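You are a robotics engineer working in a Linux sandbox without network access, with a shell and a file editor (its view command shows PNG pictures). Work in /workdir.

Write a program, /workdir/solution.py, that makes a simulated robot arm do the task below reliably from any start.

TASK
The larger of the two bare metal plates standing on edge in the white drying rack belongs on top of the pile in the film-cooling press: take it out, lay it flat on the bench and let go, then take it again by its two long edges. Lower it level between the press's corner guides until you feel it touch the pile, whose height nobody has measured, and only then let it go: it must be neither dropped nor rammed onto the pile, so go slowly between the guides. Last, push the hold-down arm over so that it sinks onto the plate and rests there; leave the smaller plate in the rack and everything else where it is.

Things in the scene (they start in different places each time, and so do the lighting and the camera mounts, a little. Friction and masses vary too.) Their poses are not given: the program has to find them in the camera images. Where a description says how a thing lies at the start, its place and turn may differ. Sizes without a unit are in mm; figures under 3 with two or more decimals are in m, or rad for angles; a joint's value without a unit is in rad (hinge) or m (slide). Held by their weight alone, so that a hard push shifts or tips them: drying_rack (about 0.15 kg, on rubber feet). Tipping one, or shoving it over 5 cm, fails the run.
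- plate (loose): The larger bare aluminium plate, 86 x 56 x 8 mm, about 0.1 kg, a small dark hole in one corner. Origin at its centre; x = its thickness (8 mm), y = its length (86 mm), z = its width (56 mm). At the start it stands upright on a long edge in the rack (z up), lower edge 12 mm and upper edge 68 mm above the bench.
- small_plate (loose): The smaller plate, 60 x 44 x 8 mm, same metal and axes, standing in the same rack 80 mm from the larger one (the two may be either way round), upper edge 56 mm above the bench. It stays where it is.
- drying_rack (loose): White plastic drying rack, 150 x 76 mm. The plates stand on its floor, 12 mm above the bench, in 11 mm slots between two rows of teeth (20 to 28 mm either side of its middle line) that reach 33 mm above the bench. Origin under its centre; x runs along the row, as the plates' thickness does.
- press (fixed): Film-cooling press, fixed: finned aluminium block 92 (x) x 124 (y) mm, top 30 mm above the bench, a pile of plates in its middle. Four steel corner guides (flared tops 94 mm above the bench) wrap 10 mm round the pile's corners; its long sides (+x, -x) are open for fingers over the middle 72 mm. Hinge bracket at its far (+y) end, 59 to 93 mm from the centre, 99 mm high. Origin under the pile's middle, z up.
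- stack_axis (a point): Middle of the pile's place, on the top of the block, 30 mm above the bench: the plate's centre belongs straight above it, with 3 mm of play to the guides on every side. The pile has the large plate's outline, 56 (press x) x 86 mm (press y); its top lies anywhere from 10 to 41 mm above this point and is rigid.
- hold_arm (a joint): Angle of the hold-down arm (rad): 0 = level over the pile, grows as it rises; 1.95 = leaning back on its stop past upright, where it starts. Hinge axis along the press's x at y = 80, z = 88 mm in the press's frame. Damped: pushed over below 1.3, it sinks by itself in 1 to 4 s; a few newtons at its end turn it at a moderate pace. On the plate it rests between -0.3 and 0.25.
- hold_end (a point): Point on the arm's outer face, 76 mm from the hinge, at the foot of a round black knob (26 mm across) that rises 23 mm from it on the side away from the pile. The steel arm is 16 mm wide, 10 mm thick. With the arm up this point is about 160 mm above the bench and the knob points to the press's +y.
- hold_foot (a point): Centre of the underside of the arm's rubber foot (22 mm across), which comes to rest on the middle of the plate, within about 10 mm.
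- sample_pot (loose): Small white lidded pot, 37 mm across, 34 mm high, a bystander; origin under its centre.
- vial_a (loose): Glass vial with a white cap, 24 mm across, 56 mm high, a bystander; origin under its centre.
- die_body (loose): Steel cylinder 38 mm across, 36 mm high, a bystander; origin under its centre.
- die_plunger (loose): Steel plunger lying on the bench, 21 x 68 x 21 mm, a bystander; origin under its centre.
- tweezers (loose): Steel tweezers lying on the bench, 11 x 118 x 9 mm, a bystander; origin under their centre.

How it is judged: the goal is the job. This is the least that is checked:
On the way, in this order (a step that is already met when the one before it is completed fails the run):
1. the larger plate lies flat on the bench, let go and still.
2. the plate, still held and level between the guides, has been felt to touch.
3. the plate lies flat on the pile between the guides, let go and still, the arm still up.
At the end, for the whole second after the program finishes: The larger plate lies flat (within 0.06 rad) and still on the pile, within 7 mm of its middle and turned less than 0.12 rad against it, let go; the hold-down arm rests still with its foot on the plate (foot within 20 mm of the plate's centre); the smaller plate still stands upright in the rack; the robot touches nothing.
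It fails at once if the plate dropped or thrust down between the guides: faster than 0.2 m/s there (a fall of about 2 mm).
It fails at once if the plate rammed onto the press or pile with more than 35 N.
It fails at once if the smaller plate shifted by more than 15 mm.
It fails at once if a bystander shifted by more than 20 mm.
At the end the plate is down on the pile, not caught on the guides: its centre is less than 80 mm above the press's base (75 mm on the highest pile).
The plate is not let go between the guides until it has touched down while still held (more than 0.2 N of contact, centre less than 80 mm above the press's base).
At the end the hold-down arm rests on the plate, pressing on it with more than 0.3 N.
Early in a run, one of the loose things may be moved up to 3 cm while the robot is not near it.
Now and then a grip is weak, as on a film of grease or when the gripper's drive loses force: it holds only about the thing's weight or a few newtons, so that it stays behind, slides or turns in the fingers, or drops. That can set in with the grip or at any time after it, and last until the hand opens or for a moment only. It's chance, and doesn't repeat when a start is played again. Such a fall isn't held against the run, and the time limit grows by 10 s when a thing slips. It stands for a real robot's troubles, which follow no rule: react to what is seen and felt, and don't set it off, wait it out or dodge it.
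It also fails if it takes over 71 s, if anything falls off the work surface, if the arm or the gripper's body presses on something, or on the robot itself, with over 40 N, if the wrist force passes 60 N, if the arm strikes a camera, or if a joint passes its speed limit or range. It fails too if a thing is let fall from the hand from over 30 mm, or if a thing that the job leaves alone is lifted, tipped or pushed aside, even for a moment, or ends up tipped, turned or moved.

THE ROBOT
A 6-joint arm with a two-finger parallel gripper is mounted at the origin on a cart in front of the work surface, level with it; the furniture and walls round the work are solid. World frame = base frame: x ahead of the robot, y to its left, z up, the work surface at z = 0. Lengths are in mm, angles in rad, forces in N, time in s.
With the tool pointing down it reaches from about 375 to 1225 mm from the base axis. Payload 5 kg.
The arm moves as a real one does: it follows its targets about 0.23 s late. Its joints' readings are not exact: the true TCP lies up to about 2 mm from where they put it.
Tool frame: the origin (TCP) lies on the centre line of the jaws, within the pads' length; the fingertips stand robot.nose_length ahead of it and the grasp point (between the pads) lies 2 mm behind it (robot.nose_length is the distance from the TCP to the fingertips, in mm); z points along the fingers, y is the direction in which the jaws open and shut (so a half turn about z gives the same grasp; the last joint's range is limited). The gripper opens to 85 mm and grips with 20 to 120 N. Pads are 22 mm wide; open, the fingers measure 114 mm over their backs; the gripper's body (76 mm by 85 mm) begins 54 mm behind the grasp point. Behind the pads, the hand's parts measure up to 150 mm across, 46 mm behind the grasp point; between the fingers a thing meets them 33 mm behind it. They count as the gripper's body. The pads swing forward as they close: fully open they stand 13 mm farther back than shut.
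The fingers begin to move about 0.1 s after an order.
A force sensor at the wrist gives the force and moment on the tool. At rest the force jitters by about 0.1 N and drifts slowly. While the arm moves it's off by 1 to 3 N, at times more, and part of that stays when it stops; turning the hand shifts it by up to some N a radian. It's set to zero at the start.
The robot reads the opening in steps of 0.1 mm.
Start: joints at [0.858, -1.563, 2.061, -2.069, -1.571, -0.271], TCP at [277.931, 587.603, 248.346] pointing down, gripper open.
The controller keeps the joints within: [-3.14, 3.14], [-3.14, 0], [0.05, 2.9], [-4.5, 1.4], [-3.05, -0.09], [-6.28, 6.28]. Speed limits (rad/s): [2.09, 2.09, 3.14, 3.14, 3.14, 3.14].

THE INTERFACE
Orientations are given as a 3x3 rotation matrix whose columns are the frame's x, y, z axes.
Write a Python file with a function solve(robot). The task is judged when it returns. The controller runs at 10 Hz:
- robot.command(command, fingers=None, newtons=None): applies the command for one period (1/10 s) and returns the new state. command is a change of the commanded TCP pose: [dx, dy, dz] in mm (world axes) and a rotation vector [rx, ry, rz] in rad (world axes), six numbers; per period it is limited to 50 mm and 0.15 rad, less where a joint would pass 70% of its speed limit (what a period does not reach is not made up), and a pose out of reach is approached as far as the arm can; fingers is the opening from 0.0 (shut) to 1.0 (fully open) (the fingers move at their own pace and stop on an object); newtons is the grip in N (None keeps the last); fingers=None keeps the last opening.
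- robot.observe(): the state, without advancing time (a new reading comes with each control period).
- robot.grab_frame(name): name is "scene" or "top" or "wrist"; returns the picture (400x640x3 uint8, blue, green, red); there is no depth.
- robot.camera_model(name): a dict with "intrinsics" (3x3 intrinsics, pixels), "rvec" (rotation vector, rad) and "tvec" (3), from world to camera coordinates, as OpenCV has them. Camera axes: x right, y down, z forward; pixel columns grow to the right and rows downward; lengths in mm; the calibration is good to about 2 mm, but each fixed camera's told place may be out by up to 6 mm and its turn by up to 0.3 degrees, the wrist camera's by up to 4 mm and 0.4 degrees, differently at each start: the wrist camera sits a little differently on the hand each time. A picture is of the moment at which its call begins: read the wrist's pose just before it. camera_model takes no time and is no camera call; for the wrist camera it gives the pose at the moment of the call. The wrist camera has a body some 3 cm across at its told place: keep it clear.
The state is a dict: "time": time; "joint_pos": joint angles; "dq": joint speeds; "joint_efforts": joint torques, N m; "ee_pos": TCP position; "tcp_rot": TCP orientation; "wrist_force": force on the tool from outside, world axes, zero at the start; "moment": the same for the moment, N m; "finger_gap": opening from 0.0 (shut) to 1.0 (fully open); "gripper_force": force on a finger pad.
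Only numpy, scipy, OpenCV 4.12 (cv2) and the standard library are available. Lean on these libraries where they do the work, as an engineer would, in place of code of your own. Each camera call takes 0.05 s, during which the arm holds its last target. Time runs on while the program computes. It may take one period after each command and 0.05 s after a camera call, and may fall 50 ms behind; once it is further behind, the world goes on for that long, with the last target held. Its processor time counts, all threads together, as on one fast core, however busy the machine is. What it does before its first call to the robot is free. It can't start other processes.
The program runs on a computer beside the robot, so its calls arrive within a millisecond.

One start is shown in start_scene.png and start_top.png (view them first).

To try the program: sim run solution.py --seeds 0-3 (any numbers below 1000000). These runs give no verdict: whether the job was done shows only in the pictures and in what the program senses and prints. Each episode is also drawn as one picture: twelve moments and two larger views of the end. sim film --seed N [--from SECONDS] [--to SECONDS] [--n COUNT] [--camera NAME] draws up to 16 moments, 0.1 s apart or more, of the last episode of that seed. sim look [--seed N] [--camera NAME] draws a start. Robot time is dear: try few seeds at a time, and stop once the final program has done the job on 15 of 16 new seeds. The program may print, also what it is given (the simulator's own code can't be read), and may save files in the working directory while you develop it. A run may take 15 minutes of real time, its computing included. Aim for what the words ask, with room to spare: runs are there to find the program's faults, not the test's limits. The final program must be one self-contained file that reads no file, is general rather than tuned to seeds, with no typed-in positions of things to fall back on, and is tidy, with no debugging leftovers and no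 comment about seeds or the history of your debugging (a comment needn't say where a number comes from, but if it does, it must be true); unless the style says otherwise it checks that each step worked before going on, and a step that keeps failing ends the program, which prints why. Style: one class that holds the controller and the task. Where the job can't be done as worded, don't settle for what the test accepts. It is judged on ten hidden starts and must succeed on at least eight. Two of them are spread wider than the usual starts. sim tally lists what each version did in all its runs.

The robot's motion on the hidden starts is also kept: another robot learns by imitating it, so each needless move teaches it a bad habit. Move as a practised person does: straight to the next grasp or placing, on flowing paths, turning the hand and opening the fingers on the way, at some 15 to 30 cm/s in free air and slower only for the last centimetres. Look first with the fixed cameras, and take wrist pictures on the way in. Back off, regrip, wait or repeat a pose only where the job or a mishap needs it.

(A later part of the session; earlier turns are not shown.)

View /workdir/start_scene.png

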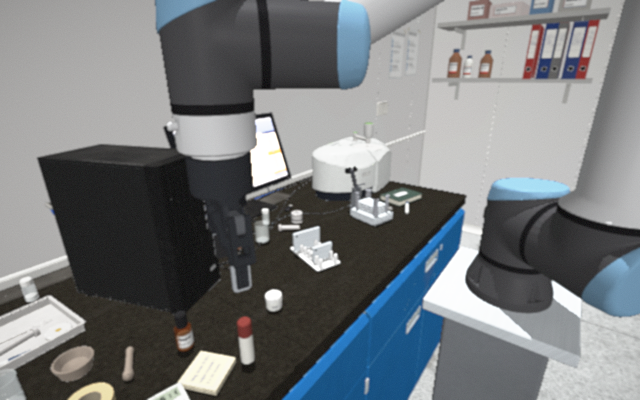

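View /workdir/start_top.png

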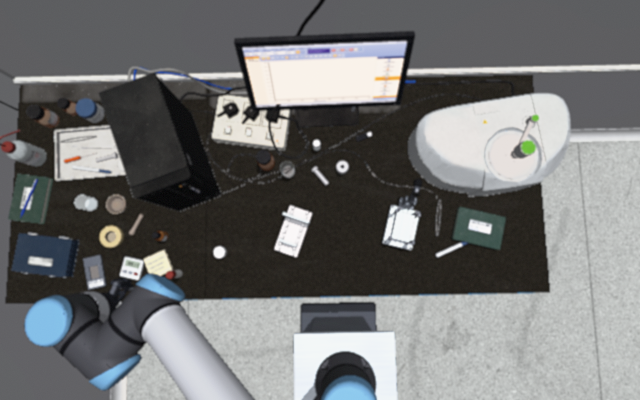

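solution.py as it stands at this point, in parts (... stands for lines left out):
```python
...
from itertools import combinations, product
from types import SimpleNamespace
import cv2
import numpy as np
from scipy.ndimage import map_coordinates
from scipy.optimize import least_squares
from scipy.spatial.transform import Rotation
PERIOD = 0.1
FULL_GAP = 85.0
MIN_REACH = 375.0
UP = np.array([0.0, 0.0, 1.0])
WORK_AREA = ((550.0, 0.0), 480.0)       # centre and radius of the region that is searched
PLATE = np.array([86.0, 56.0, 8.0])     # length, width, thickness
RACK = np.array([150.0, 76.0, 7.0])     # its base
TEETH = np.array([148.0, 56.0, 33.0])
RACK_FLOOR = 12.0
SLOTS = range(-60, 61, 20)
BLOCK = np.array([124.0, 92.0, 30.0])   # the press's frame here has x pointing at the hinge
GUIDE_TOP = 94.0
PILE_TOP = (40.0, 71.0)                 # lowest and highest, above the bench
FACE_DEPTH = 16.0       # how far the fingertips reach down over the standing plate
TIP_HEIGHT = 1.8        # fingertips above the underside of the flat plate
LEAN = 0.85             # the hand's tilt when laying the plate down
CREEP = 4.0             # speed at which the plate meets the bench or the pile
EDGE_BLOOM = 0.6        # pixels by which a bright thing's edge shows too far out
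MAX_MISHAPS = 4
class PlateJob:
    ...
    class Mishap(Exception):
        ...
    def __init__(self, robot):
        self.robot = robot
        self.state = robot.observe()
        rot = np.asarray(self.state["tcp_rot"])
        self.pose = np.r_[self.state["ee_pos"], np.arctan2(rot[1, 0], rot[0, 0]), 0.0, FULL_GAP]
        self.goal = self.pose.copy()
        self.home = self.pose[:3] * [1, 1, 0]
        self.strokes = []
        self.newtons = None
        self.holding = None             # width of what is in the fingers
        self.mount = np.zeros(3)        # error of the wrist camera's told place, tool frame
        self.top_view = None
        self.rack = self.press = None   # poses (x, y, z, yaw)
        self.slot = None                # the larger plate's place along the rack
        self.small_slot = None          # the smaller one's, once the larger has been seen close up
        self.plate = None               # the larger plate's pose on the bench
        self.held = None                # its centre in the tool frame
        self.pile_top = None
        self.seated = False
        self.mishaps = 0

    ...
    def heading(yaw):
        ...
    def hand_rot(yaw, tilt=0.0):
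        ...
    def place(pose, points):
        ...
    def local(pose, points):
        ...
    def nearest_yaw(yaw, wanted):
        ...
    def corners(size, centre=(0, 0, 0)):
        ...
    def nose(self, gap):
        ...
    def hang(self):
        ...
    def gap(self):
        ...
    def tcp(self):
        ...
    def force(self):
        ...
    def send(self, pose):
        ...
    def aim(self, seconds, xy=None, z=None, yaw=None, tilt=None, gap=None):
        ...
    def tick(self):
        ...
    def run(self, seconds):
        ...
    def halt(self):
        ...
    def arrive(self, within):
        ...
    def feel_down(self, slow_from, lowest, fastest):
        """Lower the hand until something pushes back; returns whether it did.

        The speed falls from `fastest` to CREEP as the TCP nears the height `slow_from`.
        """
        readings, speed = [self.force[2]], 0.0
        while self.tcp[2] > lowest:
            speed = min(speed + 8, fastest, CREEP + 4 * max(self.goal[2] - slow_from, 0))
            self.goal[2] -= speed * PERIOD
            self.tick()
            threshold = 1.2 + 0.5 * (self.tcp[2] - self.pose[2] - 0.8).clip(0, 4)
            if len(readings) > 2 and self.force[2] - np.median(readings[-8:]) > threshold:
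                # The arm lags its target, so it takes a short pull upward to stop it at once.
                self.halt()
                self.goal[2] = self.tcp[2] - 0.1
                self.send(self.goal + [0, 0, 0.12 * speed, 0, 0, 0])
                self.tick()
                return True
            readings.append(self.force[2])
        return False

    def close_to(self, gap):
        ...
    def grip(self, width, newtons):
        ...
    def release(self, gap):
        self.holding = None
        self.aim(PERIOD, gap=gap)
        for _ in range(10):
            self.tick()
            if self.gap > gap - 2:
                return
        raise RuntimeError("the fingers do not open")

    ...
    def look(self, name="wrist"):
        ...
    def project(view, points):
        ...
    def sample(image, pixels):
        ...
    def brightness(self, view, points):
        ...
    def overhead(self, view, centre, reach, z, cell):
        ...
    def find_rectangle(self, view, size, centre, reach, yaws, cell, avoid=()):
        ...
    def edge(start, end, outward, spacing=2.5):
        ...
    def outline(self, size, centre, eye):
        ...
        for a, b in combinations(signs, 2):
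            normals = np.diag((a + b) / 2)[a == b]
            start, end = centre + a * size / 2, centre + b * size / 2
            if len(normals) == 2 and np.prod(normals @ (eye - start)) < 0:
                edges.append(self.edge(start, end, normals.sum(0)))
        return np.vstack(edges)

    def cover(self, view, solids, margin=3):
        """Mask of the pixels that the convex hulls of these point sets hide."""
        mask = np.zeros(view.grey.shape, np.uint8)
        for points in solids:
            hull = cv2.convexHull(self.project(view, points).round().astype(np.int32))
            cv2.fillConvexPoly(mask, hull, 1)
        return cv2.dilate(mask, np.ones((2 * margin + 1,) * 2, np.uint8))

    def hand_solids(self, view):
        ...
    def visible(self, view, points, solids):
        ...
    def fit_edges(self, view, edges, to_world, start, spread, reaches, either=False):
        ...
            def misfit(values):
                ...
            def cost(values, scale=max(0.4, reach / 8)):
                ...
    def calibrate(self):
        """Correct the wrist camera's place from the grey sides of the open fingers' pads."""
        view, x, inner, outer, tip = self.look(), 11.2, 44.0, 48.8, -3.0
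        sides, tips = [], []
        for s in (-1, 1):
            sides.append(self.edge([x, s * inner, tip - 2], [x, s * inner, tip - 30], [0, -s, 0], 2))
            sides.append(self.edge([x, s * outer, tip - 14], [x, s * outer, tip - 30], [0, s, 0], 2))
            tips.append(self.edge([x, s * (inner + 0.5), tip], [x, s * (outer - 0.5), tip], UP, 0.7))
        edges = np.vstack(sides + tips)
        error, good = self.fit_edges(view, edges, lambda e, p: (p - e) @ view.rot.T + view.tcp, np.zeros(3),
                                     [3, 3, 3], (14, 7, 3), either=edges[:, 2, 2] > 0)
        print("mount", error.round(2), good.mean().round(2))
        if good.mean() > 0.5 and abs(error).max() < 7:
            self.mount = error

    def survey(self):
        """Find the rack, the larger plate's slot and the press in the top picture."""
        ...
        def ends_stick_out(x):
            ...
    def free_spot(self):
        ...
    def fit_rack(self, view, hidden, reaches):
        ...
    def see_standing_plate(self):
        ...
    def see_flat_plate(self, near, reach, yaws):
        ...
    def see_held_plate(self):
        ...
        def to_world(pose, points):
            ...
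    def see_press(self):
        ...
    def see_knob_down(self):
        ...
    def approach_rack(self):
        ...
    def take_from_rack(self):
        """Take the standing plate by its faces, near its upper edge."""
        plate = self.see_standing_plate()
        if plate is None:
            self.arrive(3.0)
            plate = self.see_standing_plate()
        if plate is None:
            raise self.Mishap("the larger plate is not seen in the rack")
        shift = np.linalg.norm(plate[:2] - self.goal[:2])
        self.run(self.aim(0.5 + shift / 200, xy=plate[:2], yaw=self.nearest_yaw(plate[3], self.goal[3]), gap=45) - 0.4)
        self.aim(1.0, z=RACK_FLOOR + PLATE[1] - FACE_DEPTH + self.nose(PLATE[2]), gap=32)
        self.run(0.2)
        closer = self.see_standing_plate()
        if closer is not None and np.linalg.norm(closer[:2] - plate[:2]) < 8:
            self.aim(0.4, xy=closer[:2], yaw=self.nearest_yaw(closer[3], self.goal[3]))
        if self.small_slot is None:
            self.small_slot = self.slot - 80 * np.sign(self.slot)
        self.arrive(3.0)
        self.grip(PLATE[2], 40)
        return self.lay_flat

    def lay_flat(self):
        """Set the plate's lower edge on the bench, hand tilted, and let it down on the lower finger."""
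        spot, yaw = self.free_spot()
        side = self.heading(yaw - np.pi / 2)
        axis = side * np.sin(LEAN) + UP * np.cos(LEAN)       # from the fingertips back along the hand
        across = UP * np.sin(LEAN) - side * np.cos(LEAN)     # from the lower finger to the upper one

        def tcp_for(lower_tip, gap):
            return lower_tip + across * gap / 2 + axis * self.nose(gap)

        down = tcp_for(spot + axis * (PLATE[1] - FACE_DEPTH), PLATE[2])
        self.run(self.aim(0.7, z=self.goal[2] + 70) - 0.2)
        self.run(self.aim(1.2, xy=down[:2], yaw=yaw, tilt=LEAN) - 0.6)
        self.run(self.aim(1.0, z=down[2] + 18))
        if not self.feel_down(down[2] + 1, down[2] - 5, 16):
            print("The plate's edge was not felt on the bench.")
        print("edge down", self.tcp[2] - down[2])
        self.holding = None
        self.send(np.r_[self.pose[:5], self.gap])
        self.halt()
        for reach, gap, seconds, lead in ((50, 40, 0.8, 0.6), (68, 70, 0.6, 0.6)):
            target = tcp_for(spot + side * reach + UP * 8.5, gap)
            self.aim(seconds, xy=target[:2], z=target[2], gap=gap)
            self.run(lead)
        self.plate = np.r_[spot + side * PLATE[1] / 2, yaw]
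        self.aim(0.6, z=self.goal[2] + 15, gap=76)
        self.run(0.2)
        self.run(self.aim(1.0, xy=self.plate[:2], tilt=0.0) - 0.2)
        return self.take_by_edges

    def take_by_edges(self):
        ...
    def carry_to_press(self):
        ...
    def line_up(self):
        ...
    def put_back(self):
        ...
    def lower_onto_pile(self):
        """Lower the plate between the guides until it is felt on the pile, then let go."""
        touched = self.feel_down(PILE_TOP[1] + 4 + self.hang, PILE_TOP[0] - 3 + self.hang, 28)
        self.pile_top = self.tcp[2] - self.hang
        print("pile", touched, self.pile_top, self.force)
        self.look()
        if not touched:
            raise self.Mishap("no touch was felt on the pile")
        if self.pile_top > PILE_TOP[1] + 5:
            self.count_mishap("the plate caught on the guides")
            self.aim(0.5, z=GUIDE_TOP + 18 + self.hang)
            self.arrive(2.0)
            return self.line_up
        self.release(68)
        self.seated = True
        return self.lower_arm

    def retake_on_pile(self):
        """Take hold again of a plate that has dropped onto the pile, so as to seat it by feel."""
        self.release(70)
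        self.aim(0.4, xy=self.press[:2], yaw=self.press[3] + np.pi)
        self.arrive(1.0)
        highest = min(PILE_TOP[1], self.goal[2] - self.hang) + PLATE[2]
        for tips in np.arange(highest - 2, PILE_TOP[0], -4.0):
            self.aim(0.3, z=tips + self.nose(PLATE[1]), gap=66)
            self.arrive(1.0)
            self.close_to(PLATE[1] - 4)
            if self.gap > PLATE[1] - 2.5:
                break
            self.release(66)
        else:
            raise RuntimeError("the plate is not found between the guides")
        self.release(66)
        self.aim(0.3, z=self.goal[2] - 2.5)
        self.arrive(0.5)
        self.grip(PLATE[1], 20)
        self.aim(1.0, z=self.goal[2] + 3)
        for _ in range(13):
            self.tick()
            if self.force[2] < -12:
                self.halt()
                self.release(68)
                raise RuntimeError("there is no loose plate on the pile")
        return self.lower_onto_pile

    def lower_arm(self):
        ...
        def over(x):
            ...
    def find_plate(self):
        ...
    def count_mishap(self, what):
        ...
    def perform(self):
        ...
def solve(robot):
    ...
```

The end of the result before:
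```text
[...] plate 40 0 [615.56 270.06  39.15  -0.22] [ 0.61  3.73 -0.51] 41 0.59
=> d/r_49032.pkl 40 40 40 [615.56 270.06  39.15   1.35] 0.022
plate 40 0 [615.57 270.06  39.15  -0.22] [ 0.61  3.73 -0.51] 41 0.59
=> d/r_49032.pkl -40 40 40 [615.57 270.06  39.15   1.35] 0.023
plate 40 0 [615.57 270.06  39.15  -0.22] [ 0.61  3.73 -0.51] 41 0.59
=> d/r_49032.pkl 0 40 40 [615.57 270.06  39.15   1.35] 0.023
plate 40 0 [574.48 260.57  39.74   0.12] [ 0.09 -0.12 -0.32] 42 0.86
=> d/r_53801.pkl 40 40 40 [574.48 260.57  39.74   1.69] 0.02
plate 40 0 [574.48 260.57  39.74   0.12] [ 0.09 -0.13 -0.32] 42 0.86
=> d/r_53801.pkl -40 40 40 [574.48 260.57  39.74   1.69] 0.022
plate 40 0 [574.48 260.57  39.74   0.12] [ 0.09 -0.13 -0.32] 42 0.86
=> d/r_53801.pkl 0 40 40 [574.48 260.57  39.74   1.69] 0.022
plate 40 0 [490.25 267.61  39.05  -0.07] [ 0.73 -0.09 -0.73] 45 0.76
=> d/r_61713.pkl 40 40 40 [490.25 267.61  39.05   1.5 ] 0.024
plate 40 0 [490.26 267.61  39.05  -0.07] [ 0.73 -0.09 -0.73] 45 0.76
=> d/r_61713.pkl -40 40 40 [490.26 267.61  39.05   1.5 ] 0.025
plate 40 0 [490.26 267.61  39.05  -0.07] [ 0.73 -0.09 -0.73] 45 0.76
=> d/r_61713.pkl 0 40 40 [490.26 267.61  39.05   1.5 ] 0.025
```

```bash
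cd /workdir; python3 - <<'E'
import re
s=open('solution.py').read()
s=''.join(l for l in s.splitlines(True) if not re.match(r'\s*print\("(mount|rack|spot|plate|flat|held|press|knob|grip|edge down|pile)"',l))
s=s.replace('''        print("pile", touched, self.pile_top, self.force)\n''','')
s=s.replace('''        self.pile_top = self.tcp[2] - self.hang
        self.look()
''','''        self.pile_top = self.tcp[2] - self.hang
''')
s=s.replace('''        if plate is None:
            self.arrive(3.0)
            plate = self.see_standing_plate()
''','''        if plate is None:   # a finger may hide it; from over the rack's middle all slots show
            self.aim(0.5, xy=self.rack[:2])
            self.arrive(3.0)
            plate = self.see_standing_plate()
''')
s=s.replace('''            self.mount = error
''','''            self.mount = error
        else:
            print("The pads were not seen clearly; using the wrist camera's told place.")
''')
s=s.replace('''        self.release(68)
        self.seated = True''','''        print(f"Felt the pile {self.pile_top:.1f} mm above the bench.")
        self.release(68)
        self.seated = True''')
s=s.replace('''        if not self.feel_down(down[2] + 1, down[2] - 5, 16):
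            print("The plate's edge was not felt on the bench.")
''','''        if not self.feel_down(down[2] + 1, down[2] - 5, 16):
            print("The plate's edge was not felt on the bench; letting it down from here.")
''')
s=s.replace('''        self.holding = None
        self.send(np.r_[self.pose[:5], self.gap])
        self.halt()
        for reach''','''        self.holding = None
        self.pose[5] = self.goal[5] = PLATE[2]
        # The lower fingertip sinks to just above the bench, then draws out from under the plate.
        for reach''')
s=s.replace('''            threshold = 1.2 + 0.5 * (self.tcp[2] - self.pose[2] - 0.8).clip(0, 4)
''','''            lag = self.tcp[2] - self.pose[2]        # grows with speed, as does the sensor's noise
            threshold = 1.2 + 0.5 * np.clip(lag - 0.8, 0, 4)
''')
s=s.replace("np.ones((2 * margin + 1,) * 2, np.uint8)","np.ones((7, 7), np.uint8)").replace("def cover(self, view, solids, margin=3)","def cover(self, view, solids)")
open('solution.py','w').write(s)
E
cat solution.py; awk 'length>120' solution.py; python3 -m pyflakes solution.py 2>&1 | head
```

```text
"""Move the larger plate from the drying rack onto the press's pile and lower the hold-down arm.

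Lengths are in mm, angles in rad, forces in N and times in s.
"""
from itertools import combinations, product
from types import SimpleNamespace

import cv2
import numpy as np
from scipy.ndimage import map_coordinates
from scipy.optimize import least_squares
from scipy.spatial.transform import Rotation

PERIOD = 0.1
FULL_GAP = 85.0
MIN_REACH = 375.0
UP = np.array([0.0, 0.0, 1.0])
WORK_AREA = ((550.0, 0.0), 480.0)       # centre and radius of the region that is searched

PLATE = np.array([86.0, 56.0, 8.0])     # length, width, thickness
RACK = np.array([150.0, 76.0, 7.0])     # its base
TEETH = np.array([148.0, 56.0, 33.0])
RACK_FLOOR = 12.0
SLOTS = range(-60, 61, 20)
BLOCK = np.array([124.0, 92.0, 30.0])   # the press's frame here has x pointing at the hinge
GUIDE_TOP = 94.0
PILE_TOP = (40.0, 71.0)                 # lowest and highest, above the bench

FACE_DEPTH = 16.0       # how far the fingertips reach down over the standing plate
TIP_HEIGHT = 1.8        # fingertips above the underside of the flat plate
LEAN = 0.85             # the hand's tilt when laying the plate down
CREEP = 4.0             # speed at which the plate meets the bench or the pile
EDGE_BLOOM = 0.6        # pixels by which a bright thing's edge shows too far out
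MAX_MISHAPS = 4


class PlateJob:
    """Controller, vision and task steps.

    The commanded pose (x, y, z, yaw, tilt, gap) is a sum of smooth strokes that may overlap in
    time, which rounds the corners and lets corrections be blended in on the way.
    """

    class Mishap(Exception):
        """The plate is not where it should be and has to be looked for."""

    def __init__(self, robot):
        self.robot = robot
        self.state = robot.observe()
        rot = np.asarray(self.state["tcp_rot"])
        self.pose = np.r_[self.state["ee_pos"], np.arctan2(rot[1, 0], rot[0, 0]), 0.0, FULL_GAP]
        self.goal = self.pose.copy()
        self.home = self.pose[:3] * [1, 1, 0]
        self.strokes = []
        self.newtons = None
        self.holding = None             # width of what is in the fingers
        self.mount = np.zeros(3)        # error of the wrist camera's told place, tool frame
        self.top_view = None
        self.rack = self.press = None   # poses (x, y, z, yaw)
        self.slot = None                # the larger plate's place along the rack
        self.small_slot = None          # the smaller one's, once the larger has been seen close up
        self.plate = None               # the larger plate's pose on the bench
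        self.held = None                # its centre in the tool frame
        self.pile_top = None
        self.seated = False
        self.mishaps = 0

    # ---------------------------------------------------------------- geometry

    @staticmethod
    def heading(yaw):
        return np.array([np.cos(yaw), np.sin(yaw), 0.0])

    @staticmethod
    def hand_rot(yaw, tilt=0.0):
        """Tool pointing down with its x axis at `yaw`, then tilted about that axis."""
        return Rotation.from_euler("ZX", [yaw, np.pi + tilt]).as_matrix()

    @staticmethod
    def place(pose, points):
        """Points of a thing at (x, y, z, yaw) in world coordinates."""
        c, s = np.cos(pose[3]), np.sin(pose[3])
        return np.asarray(points) @ np.array([[c, s, 0], [-s, c, 0], [0, 0, 1]]) + pose[:3]

    @staticmethod
    def local(pose, points):
        """World points in the frame of a thing at (x, y, z, yaw)."""
        return Rotation.from_euler("z", -pose[3]).apply(points - pose[:3])

    @staticmethod
    def nearest_yaw(yaw, wanted):
        """The half-turn equivalent of `yaw` that is closest to `wanted`."""
        return yaw + np.pi * np.round((wanted - yaw) / np.pi)

    @staticmethod
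    def corners(size, centre=(0, 0, 0)):
        return np.array(list(product((-0.5, 0.5), repeat=3))) * size + centre

    def nose(self, gap):
        """Distance from the TCP to the fingertips, which swing back as the jaws open."""
        link, shut = 57.0, 5.5
        swing = np.sqrt(link**2 - shut**2) - np.sqrt(link**2 - (gap / 2 - shut)**2)
        return self.robot.nose_length - swing

    @property
    def hang(self):
        """Distance from the TCP down to the underside of the plate held by its edges."""
        return self.nose(PLATE[1]) + TIP_HEIGHT

    # ---------------------------------------------------------------- motion

    @property
    def gap(self):
        return self.state["finger_gap"] * FULL_GAP

    @property
    def tcp(self):
        return np.asarray(self.state["ee_pos"], float)

    @property
    def force(self):
        return np.asarray(self.state["wrist_force"], float)

    def send(self, pose):
        turn = self.hand_rot(*pose[3:5]) @ self.hand_rot(*self.pose[3:5]).T
        step = np.r_[pose[:3] - self.pose[:3], Rotation.from_matrix(turn).as_rotvec()]
        self.state = self.robot.command(step, fingers=float(np.clip(pose[5] / FULL_GAP, 0, 1)),
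                                        newtons=self.newtons)
        self.pose = pose

    def aim(self, seconds, xy=None, z=None, yaw=None, tilt=None, gap=None):
        """Start a stroke lasting at least `seconds`; returns its duration."""
        goal = self.goal.copy()
        for index, value in zip((slice(0, 2), 2, 3, 4, 5), (xy, z, yaw, tilt, gap)):
            if value is not None:
                goal[index] = value
        change = goal - self.goal
        seconds = max(seconds, np.linalg.norm(change[:3]) / 200, np.linalg.norm(change[3:5]) / 0.85)
        self.strokes.append(SimpleNamespace(change=change, age=0.0, seconds=seconds))
        self.goal = goal
        return seconds

    def tick(self):
        """One control period; watches the grip and the wrist force."""
        pose = self.goal.copy()
        for stroke in self.strokes:
            stroke.age += PERIOD
            u = min(stroke.age / stroke.seconds, 1.0)
            pose -= stroke.change * (1 - u * u * (3 - 2 * u))
        self.strokes = [s for s in self.strokes if s.age < s.seconds - 1e-6]
        self.send(pose)
        if self.holding and self.gap < self.holding - 4:
            raise self.Mishap("the plate slipped out of the fingers")
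        if np.linalg.norm(self.force) > 40:
            self.send(np.r_[self.tcp + 5 * self.force / np.linalg.norm(self.force), self.pose[3:]])
            self.halt()
            raise self.Mishap("the hand ran into something")

    def run(self, seconds):
        for _ in range(round(seconds / PERIOD)):
            self.tick()

    def halt(self):
        self.strokes, self.goal = [], self.pose.copy()

    def arrive(self, within):
        """Finish all strokes and let the arm catch up with them."""
        while self.strokes:
            self.tick()
        for _ in range(15):
            if np.linalg.norm(self.tcp - self.pose[:3]) < within:
                return
            self.tick()
        raise RuntimeError("the arm does not reach its target")

    def feel_down(self, slow_from, lowest, fastest):
        """Lower the hand until something pushes back; returns whether it did.

        The speed falls from `fastest` to CREEP as the TCP nears the height `slow_from`.
        """
        readings, speed = [self.force[2]], 0.0
        while self.tcp[2] > lowest:
            speed = min(speed + 8, fastest, CREEP + 4 * max(self.goal[2] - slow_from, 0))
            self.goal[2] -= speed * PERIOD
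            self.tick()
            lag = self.tcp[2] - self.pose[2]        # grows with speed, as does the sensor's noise
            threshold = 1.2 + 0.5 * np.clip(lag - 0.8, 0, 4)
            if len(readings) > 2 and self.force[2] - np.median(readings[-8:]) > threshold:
                # The arm lags its target, so it takes a short pull upward to stop it at once.
                self.halt()
                self.goal[2] = self.tcp[2] - 0.1
                self.send(self.goal + [0, 0, 0.12 * speed, 0, 0, 0])
                self.tick()
                return True
            readings.append(self.force[2])
        return False

    def close_to(self, gap):
        """Close the fingers until they stop."""
        self.aim(PERIOD, gap=gap)
        self.run(0.2)
        for _ in range(10):
            before = self.gap
            self.tick()
            if before - self.gap < 0.3:
                return

    def grip(self, width, newtons):
        """Take hold of the plate across `width`; a grip that feels weak is made afresh."""
        self.newtons = newtons
        for _ in range(2):
            self.close_to(0.0)
            if abs(self.gap - width) > 3:
                break
            if self.state["gripper_force"] > newtons / 2:
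                self.holding = width
                return
            self.release(width + 8)
        raise self.Mishap("the fingers did not get a firm hold of the plate")

    def release(self, gap):
        self.holding = None
        self.aim(PERIOD, gap=gap)
        for _ in range(10):
            self.tick()
            if self.gap > gap - 2:
                return
        raise RuntimeError("the fingers do not open")

    # ---------------------------------------------------------------- vision

    def look(self, name="wrist"):
        """A grey picture together with the poses of the camera and the hand."""
        state, model = self.robot.observe(), self.robot.camera_model(name)
        grey = cv2.cvtColor(self.robot.grab_frame(name), cv2.COLOR_BGR2GRAY).astype(np.float32)
        rot = Rotation.from_rotvec(np.ravel(model["rvec"])).as_matrix()
        view = SimpleNamespace(grey=cv2.GaussianBlur(grey, (0, 0), 0.7),
                               matrix=np.asarray(model["intrinsics"]) @ rot,
                               eye=-rot.T @ np.ravel(model["tvec"]),
                               tcp=np.array(state["ee_pos"]), rot=np.array(state["tcp_rot"]))
        if name == "wrist":
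            view.eye += view.rot @ self.mount
        return view

    @staticmethod
    def project(view, points):
        q = (points - view.eye) @ view.matrix.T
        return q[..., :2] / np.maximum(q[..., 2:], 1.0)

    @staticmethod
    def sample(image, pixels):
        return map_coordinates(image, [pixels[..., 1], pixels[..., 0]], order=1, mode="nearest")

    def brightness(self, view, points):
        return self.sample(view.grey, self.project(view, points))

    def overhead(self, view, centre, reach, z, cell):
        """The picture laid on the plane at height z: its grid and brightness (0 bench, 1 bright)."""
        steps = np.arange(-reach, reach + cell, cell)
        grid = np.stack(np.broadcast_arrays(centre[0] + steps[None], centre[1] + steps[:, None], z), -1)
        pixels = self.project(view, grid).astype(np.float32)
        grey = cv2.remap(view.grey, pixels, None, cv2.INTER_LINEAR)
        bench = np.percentile(grey[grey > 0], 30) if grey.any() else 0.0
        return grid, np.clip((grey - bench - 20) / 60, 0, 1).astype(np.float32)

    def find_rectangle(self, view, size, centre, reach, yaws, cell, avoid=()):
        """Best match for a bright box on the dark bench: its pose and a score up to 1."""
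        grid, bright = self.overhead(view, centre, reach, size[2], cell)
        half = np.ceil((np.hypot(*size[:2]) / 2 + 14) / cell)
        x, y = np.meshgrid(*[np.arange(-half, half + 1) * cell] * 2)
        allowed = (np.linalg.norm(grid[..., :2] - centre[:2], axis=-1) < reach - 40).astype(np.uint8)
        for thing in avoid:
            allowed[np.linalg.norm(grid[..., :2] - thing[:2], axis=-1) < 60] = 0
        best, pose = -1.0, None
        for yaw in yaws:
            c, s = np.cos(yaw), np.sin(yaw)
            out = np.maximum(abs(x * c + y * s) - size[0] / 2, abs(y * c - x * s) - size[1] / 2)
            body, rim, ring = out < 0, abs(out + 7) < 7, abs(out - 7) < 7
            kernel = (body / body.sum() + rim / rim.sum()) / 2 - ring / ring.sum()
            match = cv2.filter2D(bright, -1, kernel.astype(np.float32), borderType=cv2.BORDER_REPLICATE)
            _, score, _, (col, row) = cv2.minMaxLoc(match, allowed)
            if score > best:
                best, pose = score, np.r_[grid[row, col, :2], 0.0, yaw]
        return pose, best

    @staticmethod
    def edge(start, end, outward, spacing=2.5):
        """Samples along an edge, as rows of (point, direction along it, outward direction)."""
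        start, end = np.asarray(start, float), np.asarray(end, float)
        length = np.linalg.norm(end - start)
        count = max(int(length / spacing), 3)
        points = start + (np.arange(count)[:, None] + 0.5) / count * (end - start)
        return np.stack(np.broadcast_arrays(points, (end - start) / length, outward), 1)

    def outline(self, size, centre, eye):
        """Edge samples of a box's silhouette as seen from `eye` (both in the thing's frame)."""
        signs, edges = self.corners(2.0), []
        for a, b in combinations(signs, 2):
            normals = np.diag((a + b) / 2)[a == b]
            start, end = centre + a * size / 2, centre + b * size / 2
            if len(normals) == 2 and np.prod(normals @ (eye - start)) < 0:
                edges.append(self.edge(start, end, normals.sum(0)))
        return np.vstack(edges)

    def cover(self, view, solids):
        """Mask of the pixels that the convex hulls of these point sets hide."""
        mask = np.zeros(view.grey.shape, np.uint8)
        for points in solids:
            hull = cv2.convexHull(self.project(view, points).round().astype(np.int32))
            cv2.fillConvexPoly(mask, hull, 1)
        return cv2.dilate(mask, np.ones((7, 7), np.uint8))

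    def hand_solids(self, view):
        """Boxes round the pads, the finger links and the palm."""
        tip, solids = self.nose(self.gap), [self.corners([64, 120, 10], [0, 0, -88])]
        for side in (-1, 1):
            solids.append(self.corners([23, 9, 40], [0, side * (self.gap / 2 + 4), tip - 25]))
            solids.append(np.vstack([self.corners([30, 18, 1], [0, side * (self.gap / 2 + 10), tip - 42]),
                                     self.corners([40, 62, 1], [0, side * 36, -72])]))
        return [points @ view.rot.T + view.tcp for points in solids]

    def visible(self, view, points, solids):
        pixels = self.project(view, points)
        inside = ((pixels > 3) & (pixels < np.array(view.grey.shape[::-1]) - 4)).all(1)
        return inside & (self.sample(self.cover(view, solids), pixels) == 0)

    def fit_edges(self, view, edges, to_world, start, spread, reaches, either=False):
        """Fit the parameters of `to_world` so that the edges lie on bright-to-dark steps.

        `spread` is the expected error of `start`, `reaches` are the search distances in pixels,
        and edges marked in `either` may step both ways. Returns parameters and inlier marks.
        """
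        points, along, outward = edges.transpose(1, 0, 2)
        fitted = start = np.array(start, float)
        spread = np.asarray(spread, float)
< truncated lines 336-445 >
...score < 0.4:
            return None
        self.rack = rack
        if not self.fit_rack(view, hand, (10, 5, 2)):
            return None
        hidden = hand + [self.place(self.rack, self.corners(box, box * UP / 2)) for box in (RACK, TEETH)]
        slots = sorted(SLOTS, key=lambda x: (x != self.slot, x != -self.slot))
        if self.small_slot is None:
            places = product(slots, [0])
        else:   # it has been handled, so it may have fallen back anywhere along a free slot
            places = product([x for x in slots if x != self.small_slot], [0, 7, -7, 14, -14, 21, -21])
        best, best_share = None, 0.4
        for x, y in places:
            start = np.r_[self.place(self.rack, [x, y, RACK_FLOOR + size[2] / 2]), self.rack[3]]
            ends = self.place(start, list(product([0], [-38, -36, -34, 34, 36, 38], [size[2] / 2])))
            ends = ends[self.visible(view, ends, hidden)]
            if len(ends) < 2 or self.brightness(view, ends).min() < bench + 25:
                continue
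            edges = self.outline(size, np.zeros(3), self.local(start, view.eye))
            edges = edges[self.visible(view, self.place(start, edges[:, 0]), hidden)]
            plate, good = self.fit_edges(view, edges, self.place, start, [1.5, 3, 0.3, 0.003], (9, 5, 2.5))
            if good.sum() >= 10 and good.mean() > best_share:
                best, best_share, self.slot = plate + [0, 0, 0, np.pi / 2], good.mean(), x
            if best_share > 0.75:
                break
        return best

    def see_flat_plate(self, near, reach, yaws):
        """Pose of the plate lying on the bench within `reach` of a place, or None."""
        view = self.look()
        plate, score = self.find_rectangle(view, PLATE, near, reach + 40, yaws, 3.0, [self.rack, self.press])
        edges = self.outline(PLATE, PLATE * UP / 2, self.local(plate, view.eye))
        edges = edges[self.visible(view, self.place(plate, edges[:, 0]), self.hand_solids(view))]
        if score < 0.45 or len(edges) < 50:
            return None
        plate, good = self.fit_edges(view, edges, self.place, plate, [5, 5, 0.5, 0.1], (10, 5, 2.5))
        return plate if good.mean() > 0.65 else None

    def see_held_plate(self):
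        """Centre (tool frame) of the plate held by its edges, or None if it has slid or turned."""
        view, start = self.look(), np.r_[0, 0, self.hang - PLATE[2] / 2, 0]

        def to_world(pose, points):
            return (Rotation.from_euler("y", pose[3]).apply(points) + pose[:3]) @ view.rot.T + view.tcp

        edges = self.outline(PLATE, np.zeros(3), (view.eye - view.tcp) @ view.rot - start[:3])
        edges = edges[self.visible(view, to_world(start, edges[:, 0]), self.hand_solids(view))]
        pose, good = self.fit_edges(view, edges, to_world, start, [3, 1, 2, 0.05], (14, 7, 2.5))
        if good.mean() < 0.6 or abs(pose[3]) > 0.035 or pose[2] - start[2] > 4:
            return None
        return pose[:3]

    def see_press(self):
        """Refine the press's pose from the outline of its block; returns whether that worked."""
        view = self.look()
        hidden = self.hand_solids(view) + [self.corners(PLATE + 4, UP * (self.hang - 4)) @ view.rot.T + view.tcp]
        for sx, sy in product((-1, 1), repeat=2):
            hidden.append(self.place(self.press, self.corners([20, 20, 64], [sx * 44, sy * 29, 62])))
        x, y, z = BLOCK / [2, 2, 1]
        edges = np.vstack([self.edge([-x, 2 - y, z], [-x, y - 2, z], [-1, 0, 0])]
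                          + [self.edge([2 - x, s * y, z], [x - 2, s * y, z], [0, s, 0]) for s in (-1, 1)])
        edges = edges[self.visible(view, self.place(self.press, edges[:, 0]), hidden)]
        if len(edges) < 25:
            return False
        press, good = self.fit_edges(view, edges, self.place, self.press * [1, 1, 0, 1], [10, 10, 0.7, 0.1],
                                     (28, 12, 5, 2.5))
        sides = edges[:, 2, 1] != 0
        if good[sides].sum() < 12 or good[~sides].sum() < 12 or good.mean() < 0.6:
            return False
        self.press = press
        return True

    def see_knob_down(self):
        """Mask of what is dark round the knob's resting place on the plate, or None if it is not there."""
        view, plate_top = self.look(), self.pile_top + PLATE[2]
        x, y = np.meshgrid(*[np.arange(-22, 22.1, 0.5)] * 2)
        patch = self.brightness(view, self.place(self.press, np.stack([x + 4, y, 0 * x + plate_top + 42], -1)))
        middle = np.hypot(x, y) < 9
        knob, plate = np.percentile(patch[middle], 90), np.percentile(patch, 85)
        return patch < 0.5 * knob + 0.4 * plate if knob < 0.6 * plate else None

    # ---------------------------------------------------------------- task
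    # Each step returns the step that follows it.

    def approach_rack(self):
        """Swing in to the rack from the robot's side, clear of the furniture behind it."""
        yaw = self.nearest_yaw(self.rack[3] + np.pi / 2, np.pi / 2)
        self.run(self.aim(1.0, xy=self.place(self.rack, [self.slot - 60, 0, 0])[:2], z=190, yaw=yaw) - 0.7)
        self.aim(1.2, xy=self.place(self.rack, [self.slot, 0, 0])[:2], z=125)
        self.run(0.9)
        return self.take_from_rack

    def take_from_rack(self):
        """Take the standing plate by its faces, near its upper edge."""
        plate = self.see_standing_plate()
        if plate is None:   # a finger may hide it; from over the rack's middle all slots show
            self.aim(0.5, xy=self.rack[:2])
            self.arrive(3.0)
            plate = self.see_standing_plate()
        if plate is None:
            raise self.Mishap("the larger plate is not seen in the rack")
        shift = np.linalg.norm(plate[:2] - self.goal[:2])
        self.run(self.aim(0.5 + shift / 200, xy=plate[:2], yaw=self.nearest_yaw(plate[3], self.goal[3]), gap=45) - 0.4)
        self.aim(1.0, z=RACK_FLOOR + PLATE[1] - FACE_DEPTH + self.nose(PLATE[2]), gap=32)
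        self.run(0.2)
        closer = self.see_standing_plate()
        if closer is not None and np.linalg.norm(closer[:2] - plate[:2]) < 8:
            self.aim(0.4, xy=closer[:2], yaw=self.nearest_yaw(closer[3], self.goal[3]))
        if self.small_slot is None:
            self.small_slot = self.slot - 80 * np.sign(self.slot)
        self.arrive(3.0)
        self.grip(PLATE[2], 40)
        return self.lay_flat

    def lay_flat(self):
        """Set the plate's lower edge on the bench, hand tilted, and let it down on the lower finger."""
        spot, yaw = self.free_spot()
        side = self.heading(yaw - np.pi / 2)
        axis = side * np.sin(LEAN) + UP * np.cos(LEAN)       # from the fingertips back along the hand
        across = UP * np.sin(LEAN) - side * np.cos(LEAN)     # from the lower finger to the upper one

        def tcp_for(lower_tip, gap):
            return lower_tip + across * gap / 2 + axis * self.nose(gap)

        down = tcp_for(spot + axis * (PLATE[1] - FACE_DEPTH), PLATE[2])
        self.run(self.aim(0.7, z=self.goal[2] + 70) - 0.2)
        self.run(self.aim(1.2, xy=down[:2], yaw=yaw, tilt=LEAN) - 0.6)
        self.run(self.aim(1.0, z=down[2] + 18))
        if not self.feel_down(down[2] + 1, down[2] - 5, 16):
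            print("The plate's edge was not felt on the bench; letting it down from here.")
        self.holding = None
        self.pose[5] = self.goal[5] = PLATE[2]
        # The lower fingertip sinks to just above the bench, then draws out from under the plate.
        for reach, gap, seconds, lead in ((50, 40, 0.8, 0.6), (68, 70, 0.6, 0.6)):
            target = tcp_for(spot + side * reach + UP * 8.5, gap)
            self.aim(seconds, xy=target[:2], z=target[2], gap=gap)
            self.run(lead)
        self.plate = np.r_[spot + side * PLATE[1] / 2, yaw]
        self.aim(0.6, z=self.goal[2] + 15, gap=76)
        self.run(0.2)
        self.run(self.aim(1.0, xy=self.plate[:2], tilt=0.0) - 0.2)
        return self.take_by_edges

    def take_by_edges(self):
        """From above the flat plate, take it by its long edges."""
        plate = self.see_flat_plate(self.plate, 50, self.plate[3] + np.linspace(-0.6, 0.6, 9))
        if plate is None:
            raise self.Mishap("the plate is not seen lying flat where it was let go")
        self.plate = plate
        shift = np.linalg.norm(plate[:2] - self.goal[:2]) + 50 * abs(plate[3] - self.goal[3])
        self.run(self.aim(0.4 + shift / 80, xy=plate[:2], yaw=plate[3]) - 0.3)
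        self.aim(0.8, z=self.hang, gap=67)
        self.arrive(1.5)
        self.grip(PLATE[1], 20)
        return self.carry_to_press

    def carry_to_press(self):
        """Lift the plate, check how it sits in the fingers and bring it over the guides."""
        self.aim(0.8, z=GUIDE_TOP + 18 + self.hang)
        self.run(0.5 if np.linalg.norm(self.plate[:2] - self.press[:2]) > 150 else 0.8)
        self.held = self.see_held_plate()
        if self.held is None:
            return self.put_back
        self.run(self.aim(1.2, xy=self.press[:2], yaw=self.press[3] + np.pi) - 0.1)
        return self.line_up

    def line_up(self):
        """Centre the plate over the guides; both are measured with the same camera."""
        sightings = 0
        for _ in range(5):
            if self.see_press():
                sightings += 1
                yaw = self.press[3] + np.pi
                self.aim(0.5 / sightings, xy=(self.press[:3] - self.hand_rot(yaw) @ self.held)[:2], yaw=yaw)
            if sightings == 2:
                return self.lower_onto_pile
            self.run(0.3)
        raise RuntimeError("the wrist camera does not show the press clearly")

    def put_back(self):
        """Set a plate that has shifted in the fingers down where it lay, to take it afresh."""
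        self.count_mishap("the plate does not sit level in the fingers")
        self.run(self.aim(0.8, z=self.hang + 45))
        while self.feel_down(self.hang + 6, self.hang, 12):
            if self.force[2] > 6 or self.tcp[2] < self.hang + 6:
                break
        self.release(76)
        self.run(self.aim(0.6, z=70))
        return self.take_by_edges

    def lower_onto_pile(self):
        """Lower the plate between the guides until it is felt on the pile, then let go."""
        touched = self.feel_down(PILE_TOP[1] + 4 + self.hang, PILE_TOP[0] - 3 + self.hang, 28)
        self.pile_top = self.tcp[2] - self.hang
        if not touched:
            raise self.Mishap("no touch was felt on the pile")
        if self.pile_top > PILE_TOP[1] + 5:
            self.count_mishap("the plate caught on the guides")
            self.aim(0.5, z=GUIDE_TOP + 18 + self.hang)
            self.arrive(2.0)
            return self.line_up
        print(f"Felt the pile {self.pile_top:.1f} mm above the bench.")
        self.release(68)
        self.seated = True
        return self.lower_arm

    def retake_on_pile(self):
        """Take hold again of a plate that has dropped onto the pile, so as to seat it by feel."""
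        self.release(70)
        self.aim(0.4, xy=self.press[:2], yaw=self.press[3] + np.pi)
        self.arrive(1.0)
        highest = min(PILE_TOP[1], self.goal[2] - self.hang) + PLATE[2]
        for tips in np.arange(highest - 2, PILE_TOP[0], -4.0):
            self.aim(0.3, z=tips + self.nose(PLATE[1]), gap=66)
            self.arrive(1.0)
            self.close_to(PLATE[1] - 4)
            if self.gap > PLATE[1] - 2.5:
                break
            self.release(66)
        else:
            raise RuntimeError("the plate is not found between the guides")
        self.release(66)
        self.aim(0.3, z=self.goal[2] - 2.5)
        self.arrive(0.5)
        self.grip(PLATE[1], 20)
        self.aim(1.0, z=self.goal[2] + 3)
        for _ in range(13):
            self.tick()
            if self.force[2] < -12:
                self.halt()
                self.release(68)
                raise RuntimeError("there is no loose plate on the pile")
        return self.lower_onto_pile

    def lower_arm(self):
        """Reach over the hold-down arm, draw its knob past upright and watch it sink onto the plate."""
        def over(x):
            return self.place(self.press, [x, 0, 0])[:2]

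        for _ in range(2):
            self.run(self.aim(1.0, z=202 + self.nose(0)) - 0.4)
            self.aim(1.0, xy=over(154), gap=0.0)
            self.run(0.8)
            self.aim(0.6, z=148 + self.nose(0))
            self.run(0.5)
            self.aim(1.9, xy=over(86), z=168 + self.nose(0))
            self.run(1.7)
            self.aim(0.6, z=self.goal[2] + 20)
            self.arrive(0.5)
            before = None
            for _ in range(18):
                knob = self.see_knob_down()
                if knob is not None and before is not None and (knob != before).sum() < 0.05 * knob.sum():
                    print("Done: the plate is on the pile and the arm rests on it.")
                    return None
                before = knob
                self.run(0.3)
        raise RuntimeError("the hold-down arm does not come to rest on the plate")

    def find_plate(self):
        """After a mishap, find out where the plate is and go on from there."""
        self.holding = None
        self.halt()
        if self.seated:
            return self.lower_arm
        lost = self.tcp
        to_rack, to_press = (np.linalg.norm(lost[:2] - thing[:2]) for thing in (self.rack, self.press))
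        if to_press < 15:
            return self.retake_on_pile
        for height in (130, 280):
            self.aim(0.8, z=height, tilt=0.0, gap=76)
            self.arrive(3.0)
            if to_rack < 110 and self.see_standing_plate() is not None:
                self.run(self.aim(PERIOD, z=130))
                return self.take_from_rack
            plate = self.see_flat_plate(lost, 250, np.radians(np.arange(0, 180, 10)))
            if plate is not None:
                self.plate = np.r_[plate[:3], self.nearest_yaw(plate[3], self.press[3] + np.pi)]
                self.run(self.aim(0.6, xy=plate[:2], yaw=self.plate[3]) - 0.3)
                self.run(self.aim(0.8, z=70))
                return self.take_by_edges
        if to_press < 60:
            return self.retake_on_pile
        raise RuntimeError("the plate neither stands in the rack nor lies flat on the bench")

    def count_mishap(self, what):
        print(f"Mishap at {self.state['time']:.1f} s: {what}.")
        self.mishaps += 1
        if self.mishaps > MAX_MISHAPS:
            raise RuntimeError(f"too many mishaps; the last: {what}")

    def perform(self):
        self.survey()
        self.calibrate()
        step = self.approach_rack
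        while step:
            try:
                step = step()
            except self.Mishap as mishap:
                self.count_mishap(mishap)
                step = self.find_plate


def solve(robot):
    try:
        PlateJob(robot).perform()
    except RuntimeError as reason:
        print(f"Stopped: {reason}.")
```

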